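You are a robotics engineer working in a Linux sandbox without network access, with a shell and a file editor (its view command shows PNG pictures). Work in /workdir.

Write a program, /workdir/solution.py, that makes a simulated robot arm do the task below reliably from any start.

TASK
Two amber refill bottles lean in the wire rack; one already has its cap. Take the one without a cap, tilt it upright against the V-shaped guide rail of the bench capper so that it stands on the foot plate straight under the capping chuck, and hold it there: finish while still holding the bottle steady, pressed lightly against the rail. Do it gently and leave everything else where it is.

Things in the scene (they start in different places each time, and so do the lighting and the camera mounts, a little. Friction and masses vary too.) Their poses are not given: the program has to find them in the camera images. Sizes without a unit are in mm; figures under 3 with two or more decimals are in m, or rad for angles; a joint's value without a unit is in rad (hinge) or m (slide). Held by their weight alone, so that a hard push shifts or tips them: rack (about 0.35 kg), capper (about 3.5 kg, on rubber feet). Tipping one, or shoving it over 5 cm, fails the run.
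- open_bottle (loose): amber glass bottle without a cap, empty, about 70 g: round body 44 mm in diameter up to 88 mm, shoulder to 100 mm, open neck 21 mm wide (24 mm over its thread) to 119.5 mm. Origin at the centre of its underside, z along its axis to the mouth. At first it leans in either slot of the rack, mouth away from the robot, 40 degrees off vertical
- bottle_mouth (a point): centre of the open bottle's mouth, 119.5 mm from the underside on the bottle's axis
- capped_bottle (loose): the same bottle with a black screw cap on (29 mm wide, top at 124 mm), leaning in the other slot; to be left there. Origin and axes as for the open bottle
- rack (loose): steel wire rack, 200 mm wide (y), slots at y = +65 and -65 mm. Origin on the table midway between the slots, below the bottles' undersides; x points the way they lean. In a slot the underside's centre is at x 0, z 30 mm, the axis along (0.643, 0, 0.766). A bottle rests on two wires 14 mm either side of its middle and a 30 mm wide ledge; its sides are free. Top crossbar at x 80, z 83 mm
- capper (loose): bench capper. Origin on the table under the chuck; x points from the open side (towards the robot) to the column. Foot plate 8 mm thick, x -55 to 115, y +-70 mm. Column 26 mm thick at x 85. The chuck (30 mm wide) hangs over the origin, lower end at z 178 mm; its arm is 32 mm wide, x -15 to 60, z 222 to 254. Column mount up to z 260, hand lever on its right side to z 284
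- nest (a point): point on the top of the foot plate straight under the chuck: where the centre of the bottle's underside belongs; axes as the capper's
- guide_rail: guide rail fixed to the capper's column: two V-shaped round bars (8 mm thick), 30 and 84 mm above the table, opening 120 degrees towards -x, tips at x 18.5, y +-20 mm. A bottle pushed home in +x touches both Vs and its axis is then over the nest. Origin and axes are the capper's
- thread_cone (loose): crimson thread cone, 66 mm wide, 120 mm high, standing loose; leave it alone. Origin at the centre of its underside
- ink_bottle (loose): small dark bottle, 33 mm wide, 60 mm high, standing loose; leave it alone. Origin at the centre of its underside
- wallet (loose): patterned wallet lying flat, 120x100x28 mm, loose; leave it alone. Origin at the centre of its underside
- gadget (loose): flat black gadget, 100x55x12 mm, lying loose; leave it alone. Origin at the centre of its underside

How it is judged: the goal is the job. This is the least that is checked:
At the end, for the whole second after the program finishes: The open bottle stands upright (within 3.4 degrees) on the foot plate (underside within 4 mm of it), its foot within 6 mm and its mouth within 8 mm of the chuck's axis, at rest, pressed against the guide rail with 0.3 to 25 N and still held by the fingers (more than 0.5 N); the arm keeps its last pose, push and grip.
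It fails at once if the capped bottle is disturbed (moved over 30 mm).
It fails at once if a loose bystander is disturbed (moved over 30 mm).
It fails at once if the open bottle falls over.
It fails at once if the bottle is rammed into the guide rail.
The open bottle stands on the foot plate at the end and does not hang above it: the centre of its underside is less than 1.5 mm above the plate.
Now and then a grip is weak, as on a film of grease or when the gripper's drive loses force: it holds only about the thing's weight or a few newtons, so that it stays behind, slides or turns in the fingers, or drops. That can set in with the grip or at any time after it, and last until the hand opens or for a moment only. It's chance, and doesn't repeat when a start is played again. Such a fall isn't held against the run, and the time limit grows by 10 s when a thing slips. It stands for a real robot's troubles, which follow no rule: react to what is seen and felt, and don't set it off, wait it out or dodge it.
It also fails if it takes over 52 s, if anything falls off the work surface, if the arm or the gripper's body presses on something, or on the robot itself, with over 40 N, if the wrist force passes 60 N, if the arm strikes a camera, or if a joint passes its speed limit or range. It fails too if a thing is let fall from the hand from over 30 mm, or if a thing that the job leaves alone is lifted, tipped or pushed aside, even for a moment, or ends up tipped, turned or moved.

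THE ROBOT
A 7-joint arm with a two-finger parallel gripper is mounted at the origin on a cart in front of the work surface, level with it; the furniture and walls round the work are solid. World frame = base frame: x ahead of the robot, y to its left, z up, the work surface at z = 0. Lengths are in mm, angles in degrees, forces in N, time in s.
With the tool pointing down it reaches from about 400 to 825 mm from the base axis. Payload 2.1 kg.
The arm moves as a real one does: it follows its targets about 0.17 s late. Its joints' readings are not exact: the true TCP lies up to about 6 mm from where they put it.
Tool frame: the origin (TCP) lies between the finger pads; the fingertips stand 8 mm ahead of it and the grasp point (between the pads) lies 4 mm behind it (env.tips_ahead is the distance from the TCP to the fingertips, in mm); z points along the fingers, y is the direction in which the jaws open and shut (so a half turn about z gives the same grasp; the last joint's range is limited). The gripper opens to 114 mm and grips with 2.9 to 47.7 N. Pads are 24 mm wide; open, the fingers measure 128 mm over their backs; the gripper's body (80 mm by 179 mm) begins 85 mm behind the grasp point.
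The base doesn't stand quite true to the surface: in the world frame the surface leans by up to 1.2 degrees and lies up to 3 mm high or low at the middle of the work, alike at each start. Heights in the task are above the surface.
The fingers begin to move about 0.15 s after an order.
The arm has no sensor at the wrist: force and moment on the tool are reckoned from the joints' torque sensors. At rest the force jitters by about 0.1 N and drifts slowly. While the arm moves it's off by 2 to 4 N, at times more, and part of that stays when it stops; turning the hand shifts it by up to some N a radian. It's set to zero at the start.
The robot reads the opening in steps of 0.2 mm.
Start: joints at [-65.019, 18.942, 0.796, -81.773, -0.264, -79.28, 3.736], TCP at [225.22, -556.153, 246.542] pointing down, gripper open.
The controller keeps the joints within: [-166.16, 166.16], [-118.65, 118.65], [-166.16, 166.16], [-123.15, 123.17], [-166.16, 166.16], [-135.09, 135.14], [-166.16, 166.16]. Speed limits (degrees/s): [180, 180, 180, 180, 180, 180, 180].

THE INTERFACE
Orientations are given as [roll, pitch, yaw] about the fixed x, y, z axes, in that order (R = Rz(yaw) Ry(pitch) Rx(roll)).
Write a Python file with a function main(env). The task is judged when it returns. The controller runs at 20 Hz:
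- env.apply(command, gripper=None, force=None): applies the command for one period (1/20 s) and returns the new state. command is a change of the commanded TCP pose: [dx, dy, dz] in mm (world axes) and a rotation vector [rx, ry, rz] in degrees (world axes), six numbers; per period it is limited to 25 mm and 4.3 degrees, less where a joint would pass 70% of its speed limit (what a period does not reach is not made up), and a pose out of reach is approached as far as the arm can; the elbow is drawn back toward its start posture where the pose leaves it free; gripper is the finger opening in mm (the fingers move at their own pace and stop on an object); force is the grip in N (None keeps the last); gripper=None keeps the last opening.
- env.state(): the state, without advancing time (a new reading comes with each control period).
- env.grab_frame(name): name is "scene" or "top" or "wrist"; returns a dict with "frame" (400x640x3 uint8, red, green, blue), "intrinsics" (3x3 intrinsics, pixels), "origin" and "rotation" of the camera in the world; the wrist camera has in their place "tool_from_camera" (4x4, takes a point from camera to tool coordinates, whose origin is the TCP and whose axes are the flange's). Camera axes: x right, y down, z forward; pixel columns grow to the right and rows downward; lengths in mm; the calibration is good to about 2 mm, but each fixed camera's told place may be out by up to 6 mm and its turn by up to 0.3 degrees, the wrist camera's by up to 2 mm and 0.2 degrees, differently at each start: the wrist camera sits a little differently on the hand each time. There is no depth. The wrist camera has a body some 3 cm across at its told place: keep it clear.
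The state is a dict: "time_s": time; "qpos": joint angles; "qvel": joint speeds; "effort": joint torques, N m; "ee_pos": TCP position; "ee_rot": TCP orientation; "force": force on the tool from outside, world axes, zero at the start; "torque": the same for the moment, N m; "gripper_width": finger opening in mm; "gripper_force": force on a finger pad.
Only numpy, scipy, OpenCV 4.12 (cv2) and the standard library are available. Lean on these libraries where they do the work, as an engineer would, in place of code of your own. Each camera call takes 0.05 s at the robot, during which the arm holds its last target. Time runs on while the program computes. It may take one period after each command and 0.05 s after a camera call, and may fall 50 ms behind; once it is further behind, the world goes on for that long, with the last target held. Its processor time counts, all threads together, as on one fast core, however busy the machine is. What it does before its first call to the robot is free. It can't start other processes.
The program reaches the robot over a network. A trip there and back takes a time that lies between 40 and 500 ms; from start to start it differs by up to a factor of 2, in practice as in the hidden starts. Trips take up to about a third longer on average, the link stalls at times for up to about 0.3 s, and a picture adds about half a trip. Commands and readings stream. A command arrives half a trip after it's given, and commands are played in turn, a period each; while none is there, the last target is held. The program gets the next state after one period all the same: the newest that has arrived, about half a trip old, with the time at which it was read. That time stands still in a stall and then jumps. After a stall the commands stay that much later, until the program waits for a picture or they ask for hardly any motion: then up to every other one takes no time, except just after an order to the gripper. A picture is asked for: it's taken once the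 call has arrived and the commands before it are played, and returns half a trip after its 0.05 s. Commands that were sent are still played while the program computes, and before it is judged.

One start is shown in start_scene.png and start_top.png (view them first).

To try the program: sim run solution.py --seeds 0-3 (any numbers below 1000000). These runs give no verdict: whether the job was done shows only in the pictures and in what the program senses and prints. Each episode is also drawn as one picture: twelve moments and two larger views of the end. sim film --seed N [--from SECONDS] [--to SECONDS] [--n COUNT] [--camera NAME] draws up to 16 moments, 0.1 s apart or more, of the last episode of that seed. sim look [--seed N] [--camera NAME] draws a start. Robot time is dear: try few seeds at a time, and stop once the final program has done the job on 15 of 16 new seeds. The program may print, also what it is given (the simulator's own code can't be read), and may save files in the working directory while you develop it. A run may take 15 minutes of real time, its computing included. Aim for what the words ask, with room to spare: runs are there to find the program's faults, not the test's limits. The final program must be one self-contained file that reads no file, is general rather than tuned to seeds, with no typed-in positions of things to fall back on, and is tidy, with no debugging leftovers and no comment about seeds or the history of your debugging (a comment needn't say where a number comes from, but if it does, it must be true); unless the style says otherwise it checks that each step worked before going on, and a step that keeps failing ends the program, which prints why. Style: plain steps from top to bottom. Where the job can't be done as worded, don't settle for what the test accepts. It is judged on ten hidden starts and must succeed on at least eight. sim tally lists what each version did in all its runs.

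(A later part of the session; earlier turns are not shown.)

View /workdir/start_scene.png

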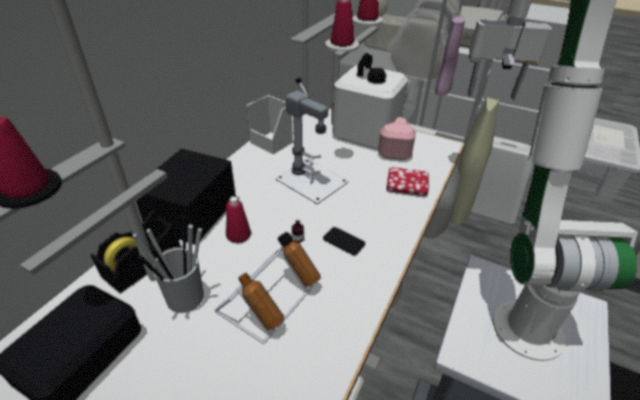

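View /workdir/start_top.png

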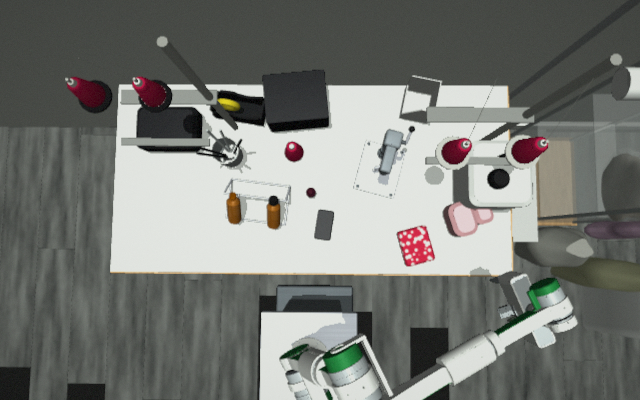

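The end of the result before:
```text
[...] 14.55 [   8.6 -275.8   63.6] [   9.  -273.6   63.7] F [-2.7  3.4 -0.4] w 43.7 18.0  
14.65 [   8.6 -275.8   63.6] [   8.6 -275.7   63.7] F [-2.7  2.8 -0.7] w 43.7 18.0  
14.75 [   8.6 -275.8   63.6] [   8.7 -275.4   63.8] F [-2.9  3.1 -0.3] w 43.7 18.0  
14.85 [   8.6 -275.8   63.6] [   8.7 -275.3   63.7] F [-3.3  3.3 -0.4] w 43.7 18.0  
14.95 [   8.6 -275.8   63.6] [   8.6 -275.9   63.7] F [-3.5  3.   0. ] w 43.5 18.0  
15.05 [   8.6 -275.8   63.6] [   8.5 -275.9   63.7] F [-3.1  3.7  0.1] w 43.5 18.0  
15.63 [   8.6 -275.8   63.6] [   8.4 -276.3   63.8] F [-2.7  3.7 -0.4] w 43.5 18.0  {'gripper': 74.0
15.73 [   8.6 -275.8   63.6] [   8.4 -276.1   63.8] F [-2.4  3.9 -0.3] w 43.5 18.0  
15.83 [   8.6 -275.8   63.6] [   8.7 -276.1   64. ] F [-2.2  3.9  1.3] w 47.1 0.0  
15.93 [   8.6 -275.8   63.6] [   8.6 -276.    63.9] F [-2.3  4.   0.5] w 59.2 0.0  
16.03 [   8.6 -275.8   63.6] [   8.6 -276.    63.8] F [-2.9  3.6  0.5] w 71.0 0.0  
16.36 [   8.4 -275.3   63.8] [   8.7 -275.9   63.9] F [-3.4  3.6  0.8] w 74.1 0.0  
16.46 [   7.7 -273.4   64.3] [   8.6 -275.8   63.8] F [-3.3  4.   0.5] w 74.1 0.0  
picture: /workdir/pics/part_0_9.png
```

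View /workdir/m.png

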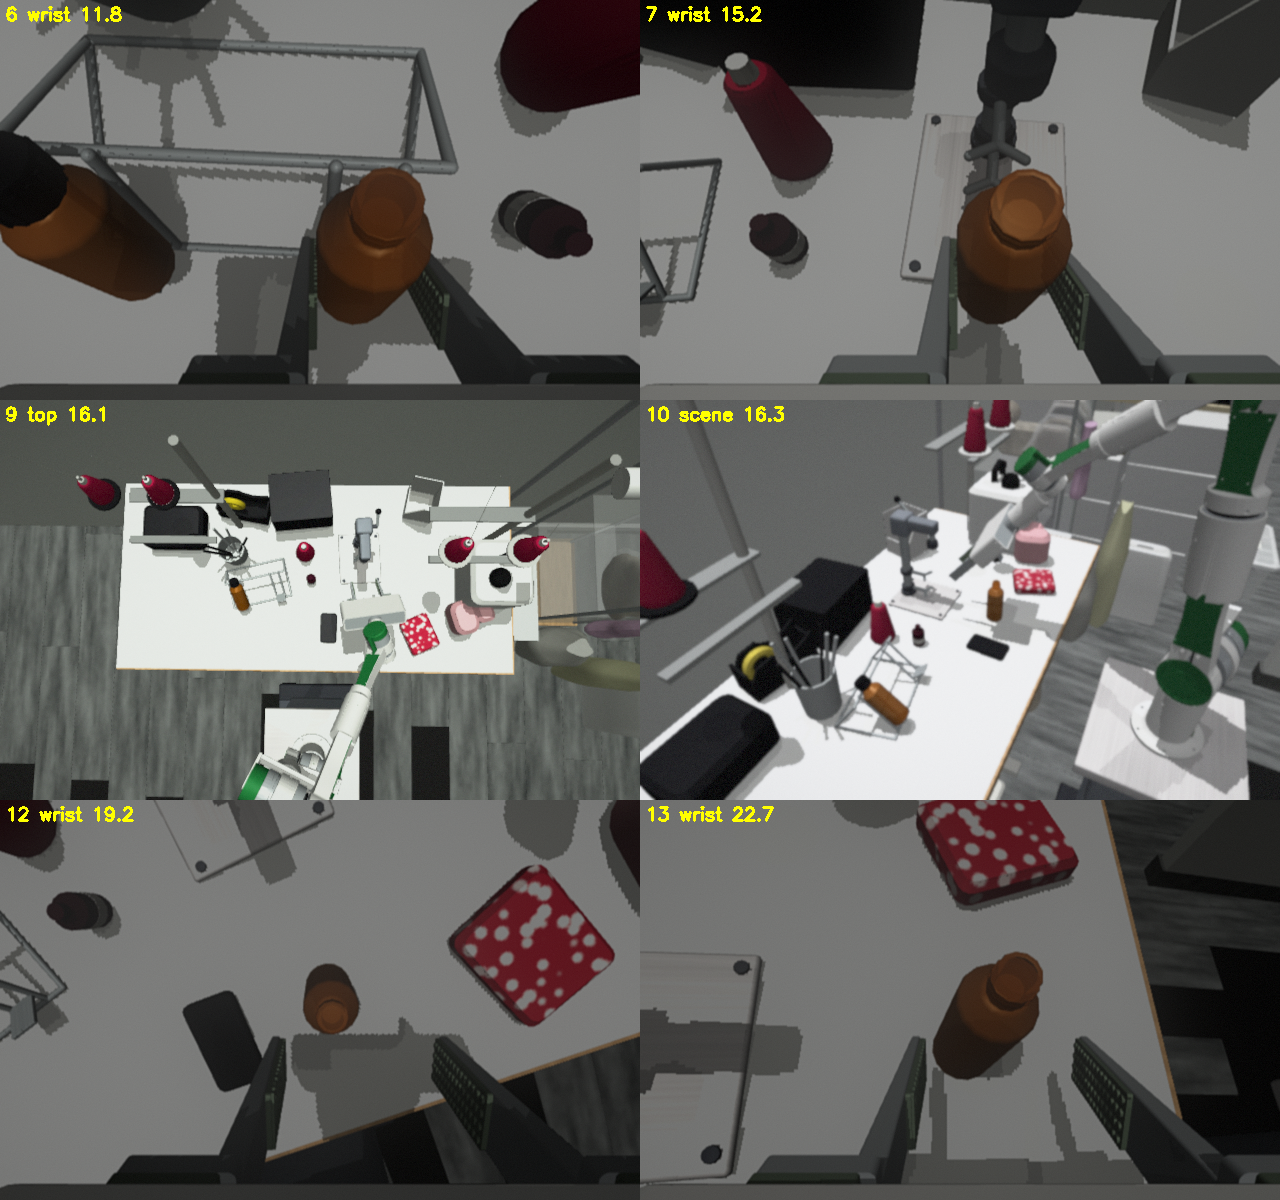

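```bash
cd /workdir; cat > dev/off7.py <<'E'
from dev.u import *
import solution as S
V=lambda f:S.View(f[2],S.pose_from_rpy(f[3]['ee_pos'],f[3]['ee_rot']))
log,fr=pickle.load(open('data/r_90346.pkl','rb'))
print(S.find_capper(V(fr[0])))
ims=[]
for i in (6,7,8,12,13):
    v=V(fr[i]);im=np.clip(cv2.resize(v.image[:,:,::-1],None,fx=3,fy=3,interpolation=cv2.INTER_CUBIC)*250,0,255).astype(np.uint8)
    for o in S.amber_outlines(v):
        for p in o[:,0]: cv2.circle(im,tuple(map(int,(p+.5)*3)),1,(0,255,0))
    if i<9:
        g=S.NEST_HOLD.moved(v.hand);o=max(S.amber_outlines(v),key=lambda f:S.depth_inside(v,f,g.at(52)))
        b,sh=S.fit_bottle(v,o,g,15,15);print(i,b.seen_from(v.hand),sh,S.depth_inside(v,o,b.at(115)))
        for hh in S.silhouette(v,b): cv2.polylines(im,[np.int32((hh+.5)*3)],True,(255,0,0),1)
    ims.append(im[380:1050,850:1400])
cv2.imwrite('m.png',np.vstack([np.hstack(ims[:3]),np.hstack(ims[3:]+[ims[0]*0])]))
v=V(fr[7]);print((v.image[200:330:10,380]*100).round())
E
python3 -m dev.off7
```

View /workdir/m.png

```text
[[   0.998   -0.056    0.     640.371]
 [   0.056    0.998    0.    -155.806]
 [   0.       0.       1.       0.   ]
 [   0.       0.       0.       1.   ]]
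6 Bottle(foot=array([-27.726,   1.439,  30.534]), axis=array([ 0.639, -0.002, -0.769])) 0.9390862944162437 33.82327599986005
7 Bottle(foot=array([-18.256,   6.797,  34.41 ]), axis=array([ 0.556, -0.058, -0.829])) 0.44385026737967914 34.38766512870683
8 Bottle(foot=array([-18.734,   7.31 ,  34.495]), axis=array([ 0.56 , -0.062, -0.826])) 0.43386243386243384 34.246378527737505
[[76. 47. 26.]
 [78. 49. 26.]
 [80. 51. 26.]
 [79. 49. 26.]
 [50. 30. 16.]
 [58. 36. 20.]
 [46. 27. 16.]
 [44. 27. 14.]
 [42. 26. 15.]
 [30. 19. 12.]
 [25. 19. 14.]
 [26. 19. 14.]
 [96. 96. 97.]]
```

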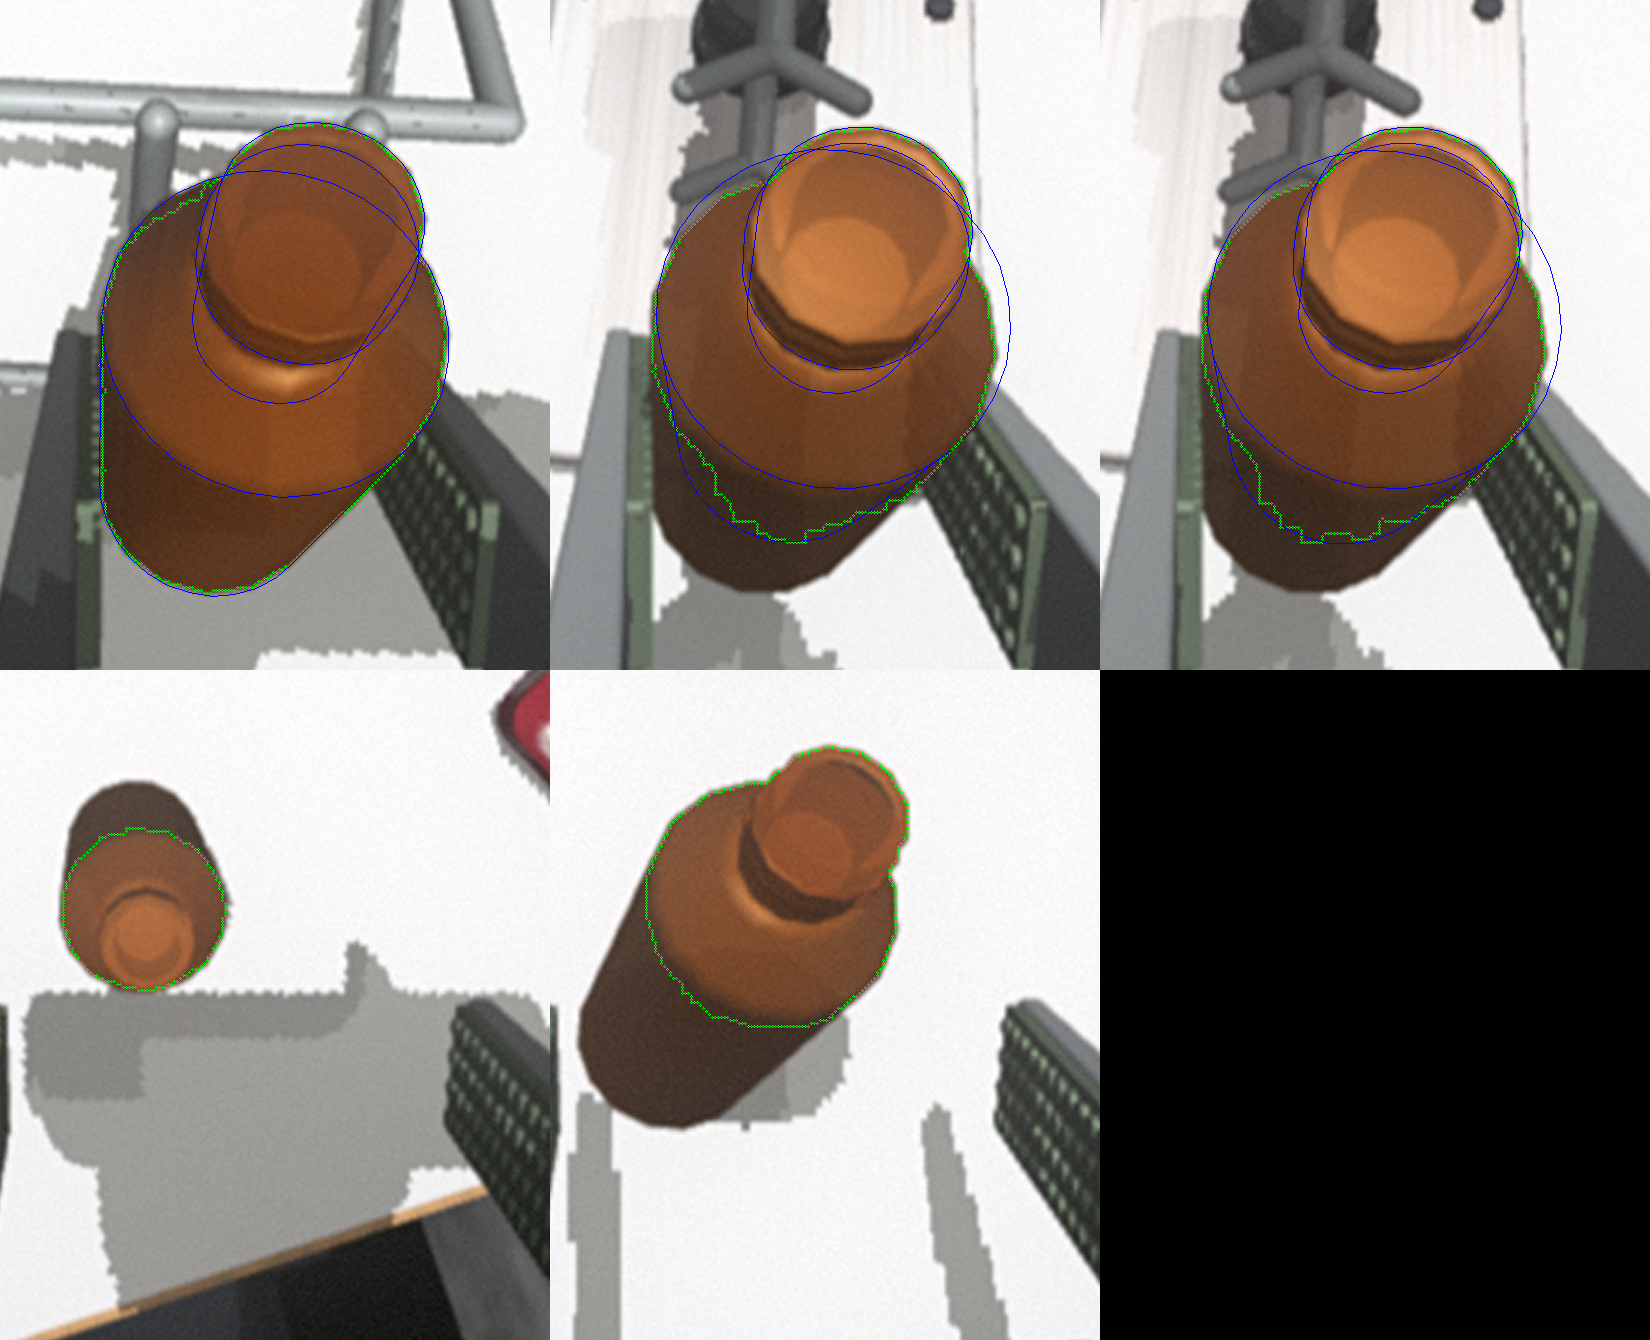

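```bash
cd /workdir; cat > dev/off8.py <<'E'
from dev.u import *
import solution as S,glob
V=lambda f:S.View(f[2],S.pose_from_rpy(f[3]['ee_pos'],f[3]['ee_rot']))
ims=[]
for n in sorted(glob.glob('data/r_*.pkl')):
    log,fr=pickle.load(open(n,'rb'));o=[]
    for i,f in enumerate(fr):
        if f[1]=='wrist' and f[3]['gripper_force']>10:
            v=V(f);g=S.NEST_HOLD.moved(v.hand);m=np.zeros((400,640),np.uint8)
            for p in S.silhouette(v,g): cv2.fillConvexPoly(m,p.astype(np.int32),1)
            r,gg,b=cv2.split(cv2.GaussianBlur(v.image,(0,0),.7));w=r-b;sat=w/(r+1e-3)
            i_=cv2.erode(m,np.ones((21,21),np.uint8))>0;o_=(cv2.dilate(m,np.ones((81,81),np.uint8))>0)&(cv2.dilate(m,np.ones((31,31),np.uint8))==0)&(w>.03)&(gg-b>.17*w)&(gg-b<.68*w)
            o.append((np.percentile(sat[i_],1),np.percentile(w[i_],1),*np.percentile(((gg-b)/w)[i_],[1,99]),np.sum(sat[o_]>.15),np.sum(sat[o_]>.22),np.sum(sat[o_]>.3)));last=v
    o=np.array(o);print(n,'in: sat,warm,hue',o.min(0)[:3],o.max(0)[3:4],'out px>',o.max(0)[4:])
    ims.append(np.clip(last.image[60:400,220:520,::-1]*230,0,255).astype(np.uint8))
while len(ims)%5: ims.append(ims[0]*0)
cv2.imwrite('m.png',np.vstack([np.hstack(ims[i:i+5]) for i in range(0,len(ims),5)]))
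log,fr=pickle.load(open('data/r_90346.pkl','rb'))
for i,p in ((12,(328,174)),(13,(320,250)),(13,(305,240))):
    c=cv2.blur(V(fr[i]).image,(5,5))[p[1],p[0]];print(c,(c[0]-c[2])/c[0])
E
python3 -m dev.off8
```

View /workdir/m.png

```text
data/r_16188.pkl in: sat,warm,hue [0.585 0.14  0.333] [0.441] out px> [0. 0. 0.]
data/r_16402.pkl in: sat,warm,hue [0.629 0.163 0.372] [0.45] out px> [0. 0. 0.]
data/r_17515.pkl in: sat,warm,hue [0.698 0.109 0.337] [0.454] out px> [0. 0. 0.]
data/r_17657.pkl in: sat,warm,hue [0.639 0.147 0.376] [0.46] out px> [0. 0. 0.]
data/r_18385.pkl in: sat,warm,hue [0.532 0.126 0.332] [0.414] out px> [0. 0. 0.]
data/r_2396.pkl in: sat,warm,hue [0.709 0.13  0.372] [0.456] out px> [0. 0. 0.]
data/r_516.pkl in: sat,warm,hue [0.697 0.159 0.367] [0.457] out px> [0. 0. 0.]
data/r_5342.pkl in: sat,warm,hue [0.712 0.16  0.366] [0.447] out px> [0. 0. 0.]
data/r_90346.pkl in: sat,warm,hue [0.384 0.093 0.345] [0.442] out px> [0. 0. 0.]
data/r_91628.pkl in: sat,warm,hue [0.749 0.31  0.334] [0.391] out px> [6767.    0.    0.]
data/r_92738.pkl in: sat,warm,hue [0.581 0.108 0.354] [0.461] out px> [0. 0. 0.]
[0.338 0.272 0.241] 0.2862285
[0.278 0.205 0.164] 0.40873963
[0.292 0.225 0.186] 0.36384773
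/workdir/dev/off8.py:13: RuntimeWarning: divide by zero encountered in divide
  o.append((np.percentile(sat[i_],1),np.percentile(w[i_],1),*np.percentile(((gg-b)/w)[i_],[1,99]),np.sum(sat[o_]>.15),np.sum(sat[o_]>.22),np.sum(sat[o_]>.3)));last=v
```

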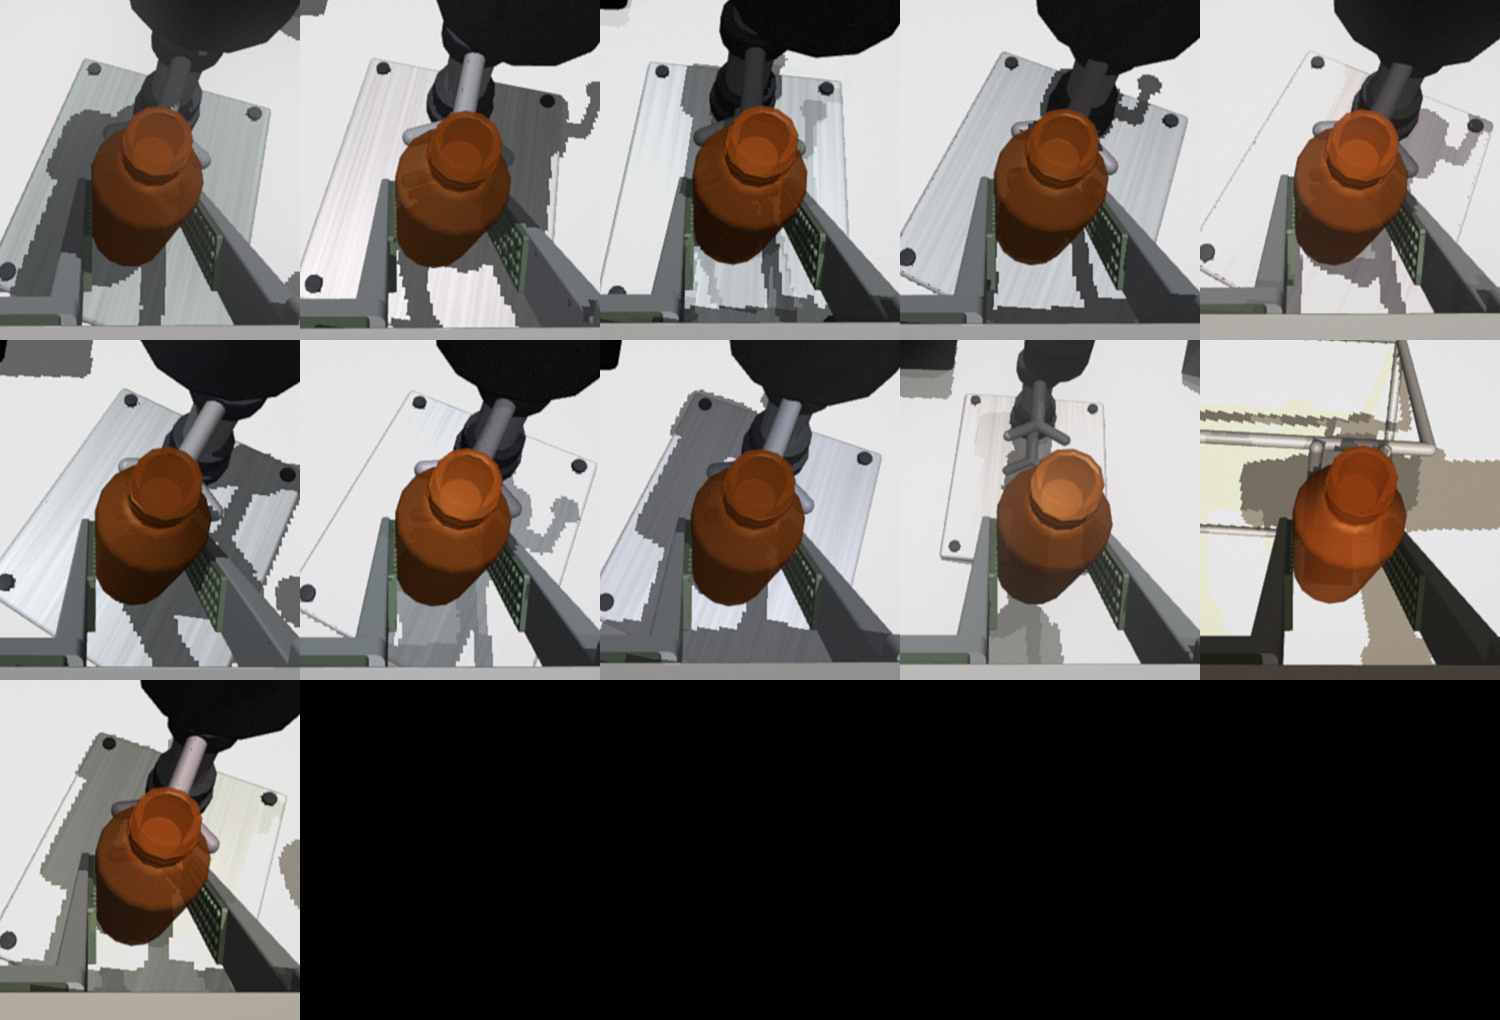

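```bash
cd /workdir; python3 - <<'E'
from dev.ed import Ed
s=open('solution.py').read()
def cut(a,b): return s[s.index(a):s.index(b)]
with Ed() as rep:
    rep(cut("def amber_outlines(","def centre_of("),'''def amber_outlines(view, saturation=0.36):
    """The outlines of stout amber things, drawn where their colour has faded to half."""
    red, green, blue = cv2.split(cv2.GaussianBlur(view.image, (0, 0), 0.7))
    warmth = red - blue
    hue_fits = (green - blue > 0.17 * warmth) & (green - blue < 0.68 * warmth)
    core = (hue_fits & (warmth > saturation * red) & (warmth > 0.04)).astype(np.uint8)
    core = cv2.morphologyEx(core, cv2.MORPH_OPEN, np.ones((3, 3), np.uint8))
    level = cv2.dilate(warmth * core, np.ones((5, 5), np.uint8))
    mask = (hue_fits & (level > 0) & (warmth > 0.5 * level)).astype(np.uint8)
    outlines, _ = cv2.findContours(mask, cv2.RETR_EXTERNAL, cv2.CHAIN_APPROX_NONE)
    return [outline for outline in outlines
            if cv2.contourArea(outline) > max(100, 1.8 * cv2.arcLength(outline, True))]


''')
    rep(cut("def measure_bottle(","def find_rack("),'''def measure_bottle(view, guesses, spread_mm, spread_degrees):
    """The open bottle's pose, fitted from the guesses; None if no fit is convincing.

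    Glare can pale the bottle and lamps can tint the shadows, so several saturations are tried."""
    best, best_share = None, 0.65
    for saturation in (0.25, 0.36, 0.16):
        outlines = amber_outlines(view, saturation)
        for guess in guesses if outlines else []:
            outline = max(outlines, key=lambda found: depth_inside(view, found, guess.at(BOTTLE_MIDDLE)))
            bottle, share = fit_bottle(view, outline, guess, spread_mm, spread_degrees)
            if share > best_share and depth_inside(view, outline, bottle.at(MOUTH - 4)) > 0:
                best, best_share = bottle, share
            if best_share > 0.9:
                return best
    return best


''')
    rep("(grey < 0.7 * background)","(grey < 0.8 * background)")
    rep(cut("    def is_on_plate(","    def is_clear("),'''    def is_in_slot(self):
        return self.bottle.is_near(self.slot, 12, 10)

    def is_on_plate(self, bottle, mm=6, degrees=8):
        local = bottle.seen_from(self.capper)
        x, y, z = local.foot
        return -50 < x < 10 and abs(y) < 60 and z < PLATE_TOP + mm and angle_between(local.axis, Z) < degrees

''')
    rep('''        return points[:, 2].min() > 0 and not np.any(cluttered & (points[:, 2] < 140))
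''','''        return points[:, 2].min() > 0 and not np.any(cluttered & (points[:, 2] < 140))

    def is_clear_way(self, hands):
        return all(self.is_clear(transform(hand, HAND_POINTS)) for hand in hands)
''')
    rep('''def reachable_hands(''','''def overhead(hand):
    """The pose at travelling height from which the hand comes down to this one."""
    return shifted(backed_off(hand), (TRAVEL_HEIGHT - backed_off(hand)[2, 3]) * Z)


def reachable_hands(''')
    rep("STANDOFF = 50.0\n","STANDOFF = 50.0\nTRAVEL_HEIGHT = 200.0\n")
    rep(cut("def plan_free_hand(","def pointing("),'''def choose_grasp(world, start):
    """The hold to take the bottle with, the hand pose that gives it, and the way from start to just before it."""
    if world.is_in_slot():
        grasp = hand_at(NEST_HOLD, world.bottle, np.cross(-Z, world.bottle.axis))
        far = np.linalg.norm(start[:3, 3] - grasp[:3, 3]) > 2 * STANDOFF
        return NEST_HOLD, grasp, [*(sweep(start, overhead(grasp)) if far else []), backed_off(grasp)]
    if world.is_on_plate(world.bottle):
        grasp = plan_hand(NEST_HOLD, world.bottle, backing_off=True)
        return NEST_HOLD, grasp, sweep(start, backed_off(grasp))
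    for held in [NEST_HOLD, *SPARE_HOLDS]:
        for grasp in reachable_hands(held, world.bottle, backing_off=True):
            if world.is_clear_way([grasp, backed_off(grasp)]):
                way = [*sweep(start, overhead(grasp)), backed_off(grasp)]
                if world.is_clear_way(way):
                    return held, grasp, way
    raise Failure("the bottle lies where the hand cannot get at it")


''')
    rep(cut("    held, grasp = choose_grasp(world)","    for _ in range(4):"),'''    held, grasp, way = choose_grasp(world, robot.target)
    if np.linalg.norm(difference(robot.target, way[-1]), axis=1).max() > 4:
        robot.move(*way)
''')
    rep('''        world.bottle = bottle
        if in_rack:
            world.slot = bottle
''','''        if world.is_in_slot():
            world.slot = bottle
        world.bottle = bottle
''')
    rep(cut("def measure_held(","def check_grip_and_capper("),'''def see_held(robot, held):
    """A wrist picture, and from it the bottle in the tool frame, allowing for its having slid in the fingers."""
    for _ in range(3):
        view = robot.look("wrist")
        if robot.state["gripper_width"] < EMPTY_WIDTH:
            return view, None
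        guesses = [Bottle(held.at(-slide), held.axis).moved(view.hand) for slide in (0, 25, 50)]
        bottle = measure_bottle(view, guesses, 15.0, 15.0)
        if bottle is not None:
            return view, bottle.seen_from(view.hand)
    raise Failure("the bottle in the fingers cannot be made out")


def check_grip(robot, world, tolerance=2.5):
    """Check that the bottle is still gripped as it was, renew its pose in the hand and return the view."""
    view, held = see_held(robot, world.held)
    if held is None:
        raise BadGrip("the fingers are empty")
    if abs(robot.state["gripper_width"] - BOTTLE_WIDTH) > 3:
        raise BadGrip("the fingers are not on the bottle's body")
    if robot.state["gripper_force"] < 0.6 * GRIP:
        raise BadGrip("the gripper has lost force")
    if not held.is_near(world.held, tolerance, tolerance):
        raise BadGrip("the bottle has moved in the fingers")
    world.held = held
    return view


''')
    rep("OPENING = 74.0\n","OPENING = 74.0\nEMPTY_WIDTH = 17.0\n")
    rep(cut("    if world.bottle.is_near(world.slot, 12, 10):\n        raised","def bring_to_nest("),'''    goal = plan_hand(world.held, world.upright(-82, 0, 85))
    if world.is_in_slot():
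        raised = shifted(robot.target, 65 * Z - 45 * world.rack[:3, 0])
        to_rack_end = -140 - transform(np.linalg.inv(world.rack), raised[:3, 3])[1]
        past_rack = shifted(raised, to_rack_end * world.rack[:3, 1])
        way = [shifted(robot.target, 25 * Z), raised, past_rack, *sweep(past_rack, goal)]
    else:
        raised = overhead(robot.target)
        way = [backed_off(robot.target), raised, *sweep(raised, shifted(goal, 30 * Z)), goal]
        if not world.is_clear_way(way[2:-2]):
            raise Failure("there is no clear way from here to the capper")
    robot.move(*way)
    check_grip_and_capper(robot, world)


''')
    rep('''    if world.is_on_plate(bottle):
        return''','''    if world.is_on_plate(bottle, mm=2.5, degrees=3):
        return''')
    rep('''    if world.held is not None and robot.state["gripper_width"] > 18:
        world.held = measure_held(robot.look("wrist"), world.held)
    else:
        world.held = None
''','''    if world.held is not None:
        _, world.held = see_held(robot, world.held)
''')
    rep("position = turn(Z, bearing(spot)) @ [radius, 0, 200]","position = turn(Z, bearing(spot)) @ [radius, 0, TRAVEL_HEIGHT]")
E
cat > dev/off9.py <<'E'
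from dev.u import *
import solution as S,glob,time,sys
V=lambda f:S.View(f[2],S.pose_from_rpy(f[3]['ee_pos'],f[3]['ee_rot']))
fb=S.fit_bottle;sh=[]
def f2(*a):
    r=fb(*a);sh.append(round(float(r[1]),2));return r
S.fit_bottle=f2
for n in sys.argv[1:] or sorted(glob.glob('data/r_*.pkl')):
    log,fr=pickle.load(open(n,'rb'));top=V(fr[0]);c=S.find_capper(top);rk,b,cp=S.find_rack(top);sh.clear()
    W=[f for f in fr if f[1]=='wrist']
    c=S.measure_capper(V(W[0]),c,8,np.array([1,1,3]),3);b2=S.measure_bottle(V(W[1]),[b],10,4)
    o=[]
    for f in W:
        if f[3]['gripper_force']>10:
            v=V(f);h=S.measure_bottle(v,[S.NEST_HOLD.moved(v.hand)],15,15)
            if f[3]['ee_pos'][1]<-100:
                cc=S.measure_capper(v,c,2,.3,2);o.append(sum(S.find_screw(v,s,9) is not None for s in S.transform(c,S.SCREWS)) if cc is not None else 'X')
    print(n,'r',round(np.linalg.norm(c[:2,3])),round(S.bearing(c[:3,3])),round(S.bearing(c[:3,0])),'z',c[2,3].round(1),np.degrees(c[:2,2]).round(1),'rack',rk[:2,3].round(),round(S.bearing(rk[:3,0])),(b2.foot-b.foot).round(),min(sh),len(sh),o)
log,fr=pickle.load(open('data/r_90346.pkl','rb'))
for i in (12,17):
    v=V(fr[i]);ol=S.amber_outlines(v);print([cv2.contourArea(o) for o in ol]);centre=S.centre_of(max(ol,key=cv2.contourArea));sh.clear()
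    g=[S.Bottle(v.at_height(centre,h)-52*a,a) for h,a in [(22,S.turn(S.Z,hd)@S.X) for hd in range(0,360,60)]+[(55,S.Z)]]
    print(S.measure_bottle(v,g,20,30),sh)
E
python3 -m dev.off9; mkdir -p tops; for s in $(seq 100 123); do p=$(sim look --seed $s --camera top | cut -d' ' -f2); mv $p tops/$s.png; done
```

```bash
cd /workdir; cat > dev/off10.py <<'E'
from dev.u import *
import solution as S,glob
p0=pickle.load(open('data/p0.pkl','rb'))['top'];ims=[]
for n in sorted(glob.glob('tops/*.png')):
    im=cv2.imread(n);v=S.View(dict(p0,frame=im[:,:,::-1]),np.eye(4))
    r=S.find_rack(v);c=S.find_capper(v)
    im=cv2.resize(im,None,fx=2,fy=2)
    if r: cv2.circle(im,tuple(np.int32(v.project(r[1].at(115))*2+1)),9,(0,255,0),1)
    if c is not None:
        for p in v.project(S.transform(c,S.SCREWS)): cv2.circle(im,tuple(np.int32(p*2+1)),6,(0,0,255),1)
    ol=S.amber_outlines(v)
    print(n,None if r is None else (r[0][:2,3].round(),round(S.bearing(r[0][:3,0]))),None if c is None else (round(np.linalg.norm(c[:2,3])),round(S.bearing(c[:3,3])),round(S.bearing(c[:3,0]))),[(round(cv2.contourArea(o)),round(cv2.contourArea(o)/cv2.arcLength(o,True),1)) for o in ol])
    ims.append(im[220:490,400:860])
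cv2.imwrite('m.png',np.vstack([np.hstack(ims[i:i+4]) for i in range(0,24,4)]))
E
python3 -m dev.off10
```

View /workdir/m.png

```text
data/r_16188.pkl r 639 -19 -14 z 3.2 [-0.2  0.1] rack [472. 234.] 15 [  5. -12.   1.] 0.99 8 [3, 3, 3, 3, 3]
data/r_16402.pkl r 638 -18 -8 z 4.1 [-0.1  0. ] rack [468. 187.] 21 [-6. -4.  1.] 0.99 8 [3, 3, 4, 3, 3]
data/r_17515.pkl r 627 -15 -1 z 3.2 [0.  0.2] rack [487. 224.] -5 [-1. -6. -1.] 0.96 7 [3, 3, 4, 3]
data/r_17657.pkl r 627 -19 -22 z 4.8 [0.1 0.2] rack [446. 161.] 11 [0. 4. 1.] 0.99 7 [2, 4, 3, 3]
data/r_18385.pkl r 664 -20 -24 z 2.8 [0.  0.5] rack [500. 171.] 10 [ 6. -8. -2.] 0.95 7 [3, 4, 2, 3]
data/r_2396.pkl r 648 -16 -25 z 2.1 [-0.2  0.4] rack [464. 175.] -3 [-8. -5. -1.] 0.96 7 [3, 4, 3, 3]
data/r_516.pkl r 646 -20 -24 z 4.8 [-0.2  0.2] rack [480. 222.] 21 [-2. -1.  0.] 0.99 7 [2, 4, 3, 3]
data/r_5342.pkl r 648 -15 -16 z 1.3 [-0.4  0.4] rack [451. 162.] 6 [-2. -3. -2.] 0.99 15 [2, 4, 3, 3, 3, 3, 3, 3, 3]
data/r_90346.pkl r 652 -14 2 z 3.9 [-0.1  0.1] rack [510. 172.] 16 [-8. -5.  1.] 0.98 5 [3, 3]
data/r_91628.pkl r 672 -18 -15 z 4.3 [0.1 0.4] rack [464. 225.] 17 [0. 0. 2.] 0.47 5 []
data/r_92738.pkl r 663 -18 -19 z 3.7 [-0.3  0.2] rack [463. 212.] -1 [ 2. -2. -1.] 0.8 9 [3, 4, 3, 3]
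[2322.5]
Bottle(foot=array([ 424.098, -167.074,    2.148]), axis=array([ 0.155, -0.068,  0.985])) [0.31, 0.25, 0.38, 0.25, 0.24, 0.2, 0.88, 0.32, 0.33, 0.23, 0.3, 0.28, 0.31, 0.95]
[2491.0]
Bottle(foot=array([ 430.813, -176.908,    2.325]), axis=array([0.075, 0.045, 0.996])) [0.22, 0.27, 0.26, 0.26, 0.26, 0.34, 0.83, 0.28, 0.25, 0.23, 0.28, 0.29, 0.28, 0.97]
```

```text
tops/100.png (array([512., 189.]), 11) (621, -11, -11) [(213, 3.0), (268, 3.4)]
tops/101.png (array([480., 213.]), 7) (634, -16, -11) [(300, 3.7), (240, 3.5)]
tops/102.png (array([465., 192.]), -2) (687, -17, -6) [(227, 3.3), (281, 3.7)]
tops/103.png (array([459., 193.]), 13) (668, -18, -5) [(304, 3.7), (247, 3.6)]
tops/104.png (array([490., 194.]), -1) (653, -19, -16) [(262, 3.7), (306, 4.0)]
tops/105.png (array([498., 228.]), 4) (677, -19, -7) [(246, 3.5), (303, 3.8)]
tops/106.png (array([499., 264.]), 15) (637, -16, -12) [(282, 3.8), (314, 3.9)]
tops/107.png (array([487., 189.]), 17) (666, -20, 7) [(257, 3.6), (292, 3.6)]
tops/108.png (array([489., 224.]), 4) (649, -20, -25) [(260, 3.7), (293, 3.8)]
tops/109.png (array([475., 228.]), 4) (652, -19, -10) [(264, 3.7), (302, 3.9)]
tops/110.png (array([473., 194.]), 18) (620, -15, 2) [(269, 3.7), (309, 3.9)]
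tops/111.png (array([446., 157.]), 15) (683, -20, 6) [(260, 3.7), (302, 3.8)]
tops/112.png (array([440., 212.]), -10) (625, -18, -16) [(130, 1.8), (236, 3.6), (300, 3.9)]
tops/113.png (array([474., 181.]), 4) (654, -12, -21) [(236, 3.4), (291, 3.7)]
tops/114.png (array([507., 173.]), 8) (662, -15, -10) [(105, 1.9), (300, 3.7), (250, 3.6)]
tops/115.png (array([497., 206.]), 15) (635, -21, -13) [(192, 3.3), (300, 3.7)]
tops/116.png (array([458., 261.]), 14) (636, -14, -10) [(328, 3.9), (260, 3.6)]
tops/117.png (array([518., 164.]), 7) (638, -17, -18) [(296, 3.7), (240, 3.5)]
tops/118.png (array([481., 242.]), 16) (649, -15, 2) [(256, 3.7), (290, 3.7)]
tops/119.png (array([449., 245.]), 8) (631, -17, -2) [(302, 3.8), (250, 3.6)]
tops/120.png (array([518., 185.]), 14) (664, -13, -14) [(254, 3.6), (292, 3.7)]
tops/121.png (array([489., 202.]), 12) (642, -12, -13) [(249, 3.5), (300, 3.8)]
tops/122.png (array([481., 203.]), 8) (634, -13, -13) [(247, 3.5), (297, 3.7)]
tops/123.png (array([516., 176.]), -7) (640, -13, -18) [(246, 3.6), (310, 3.9)]
```

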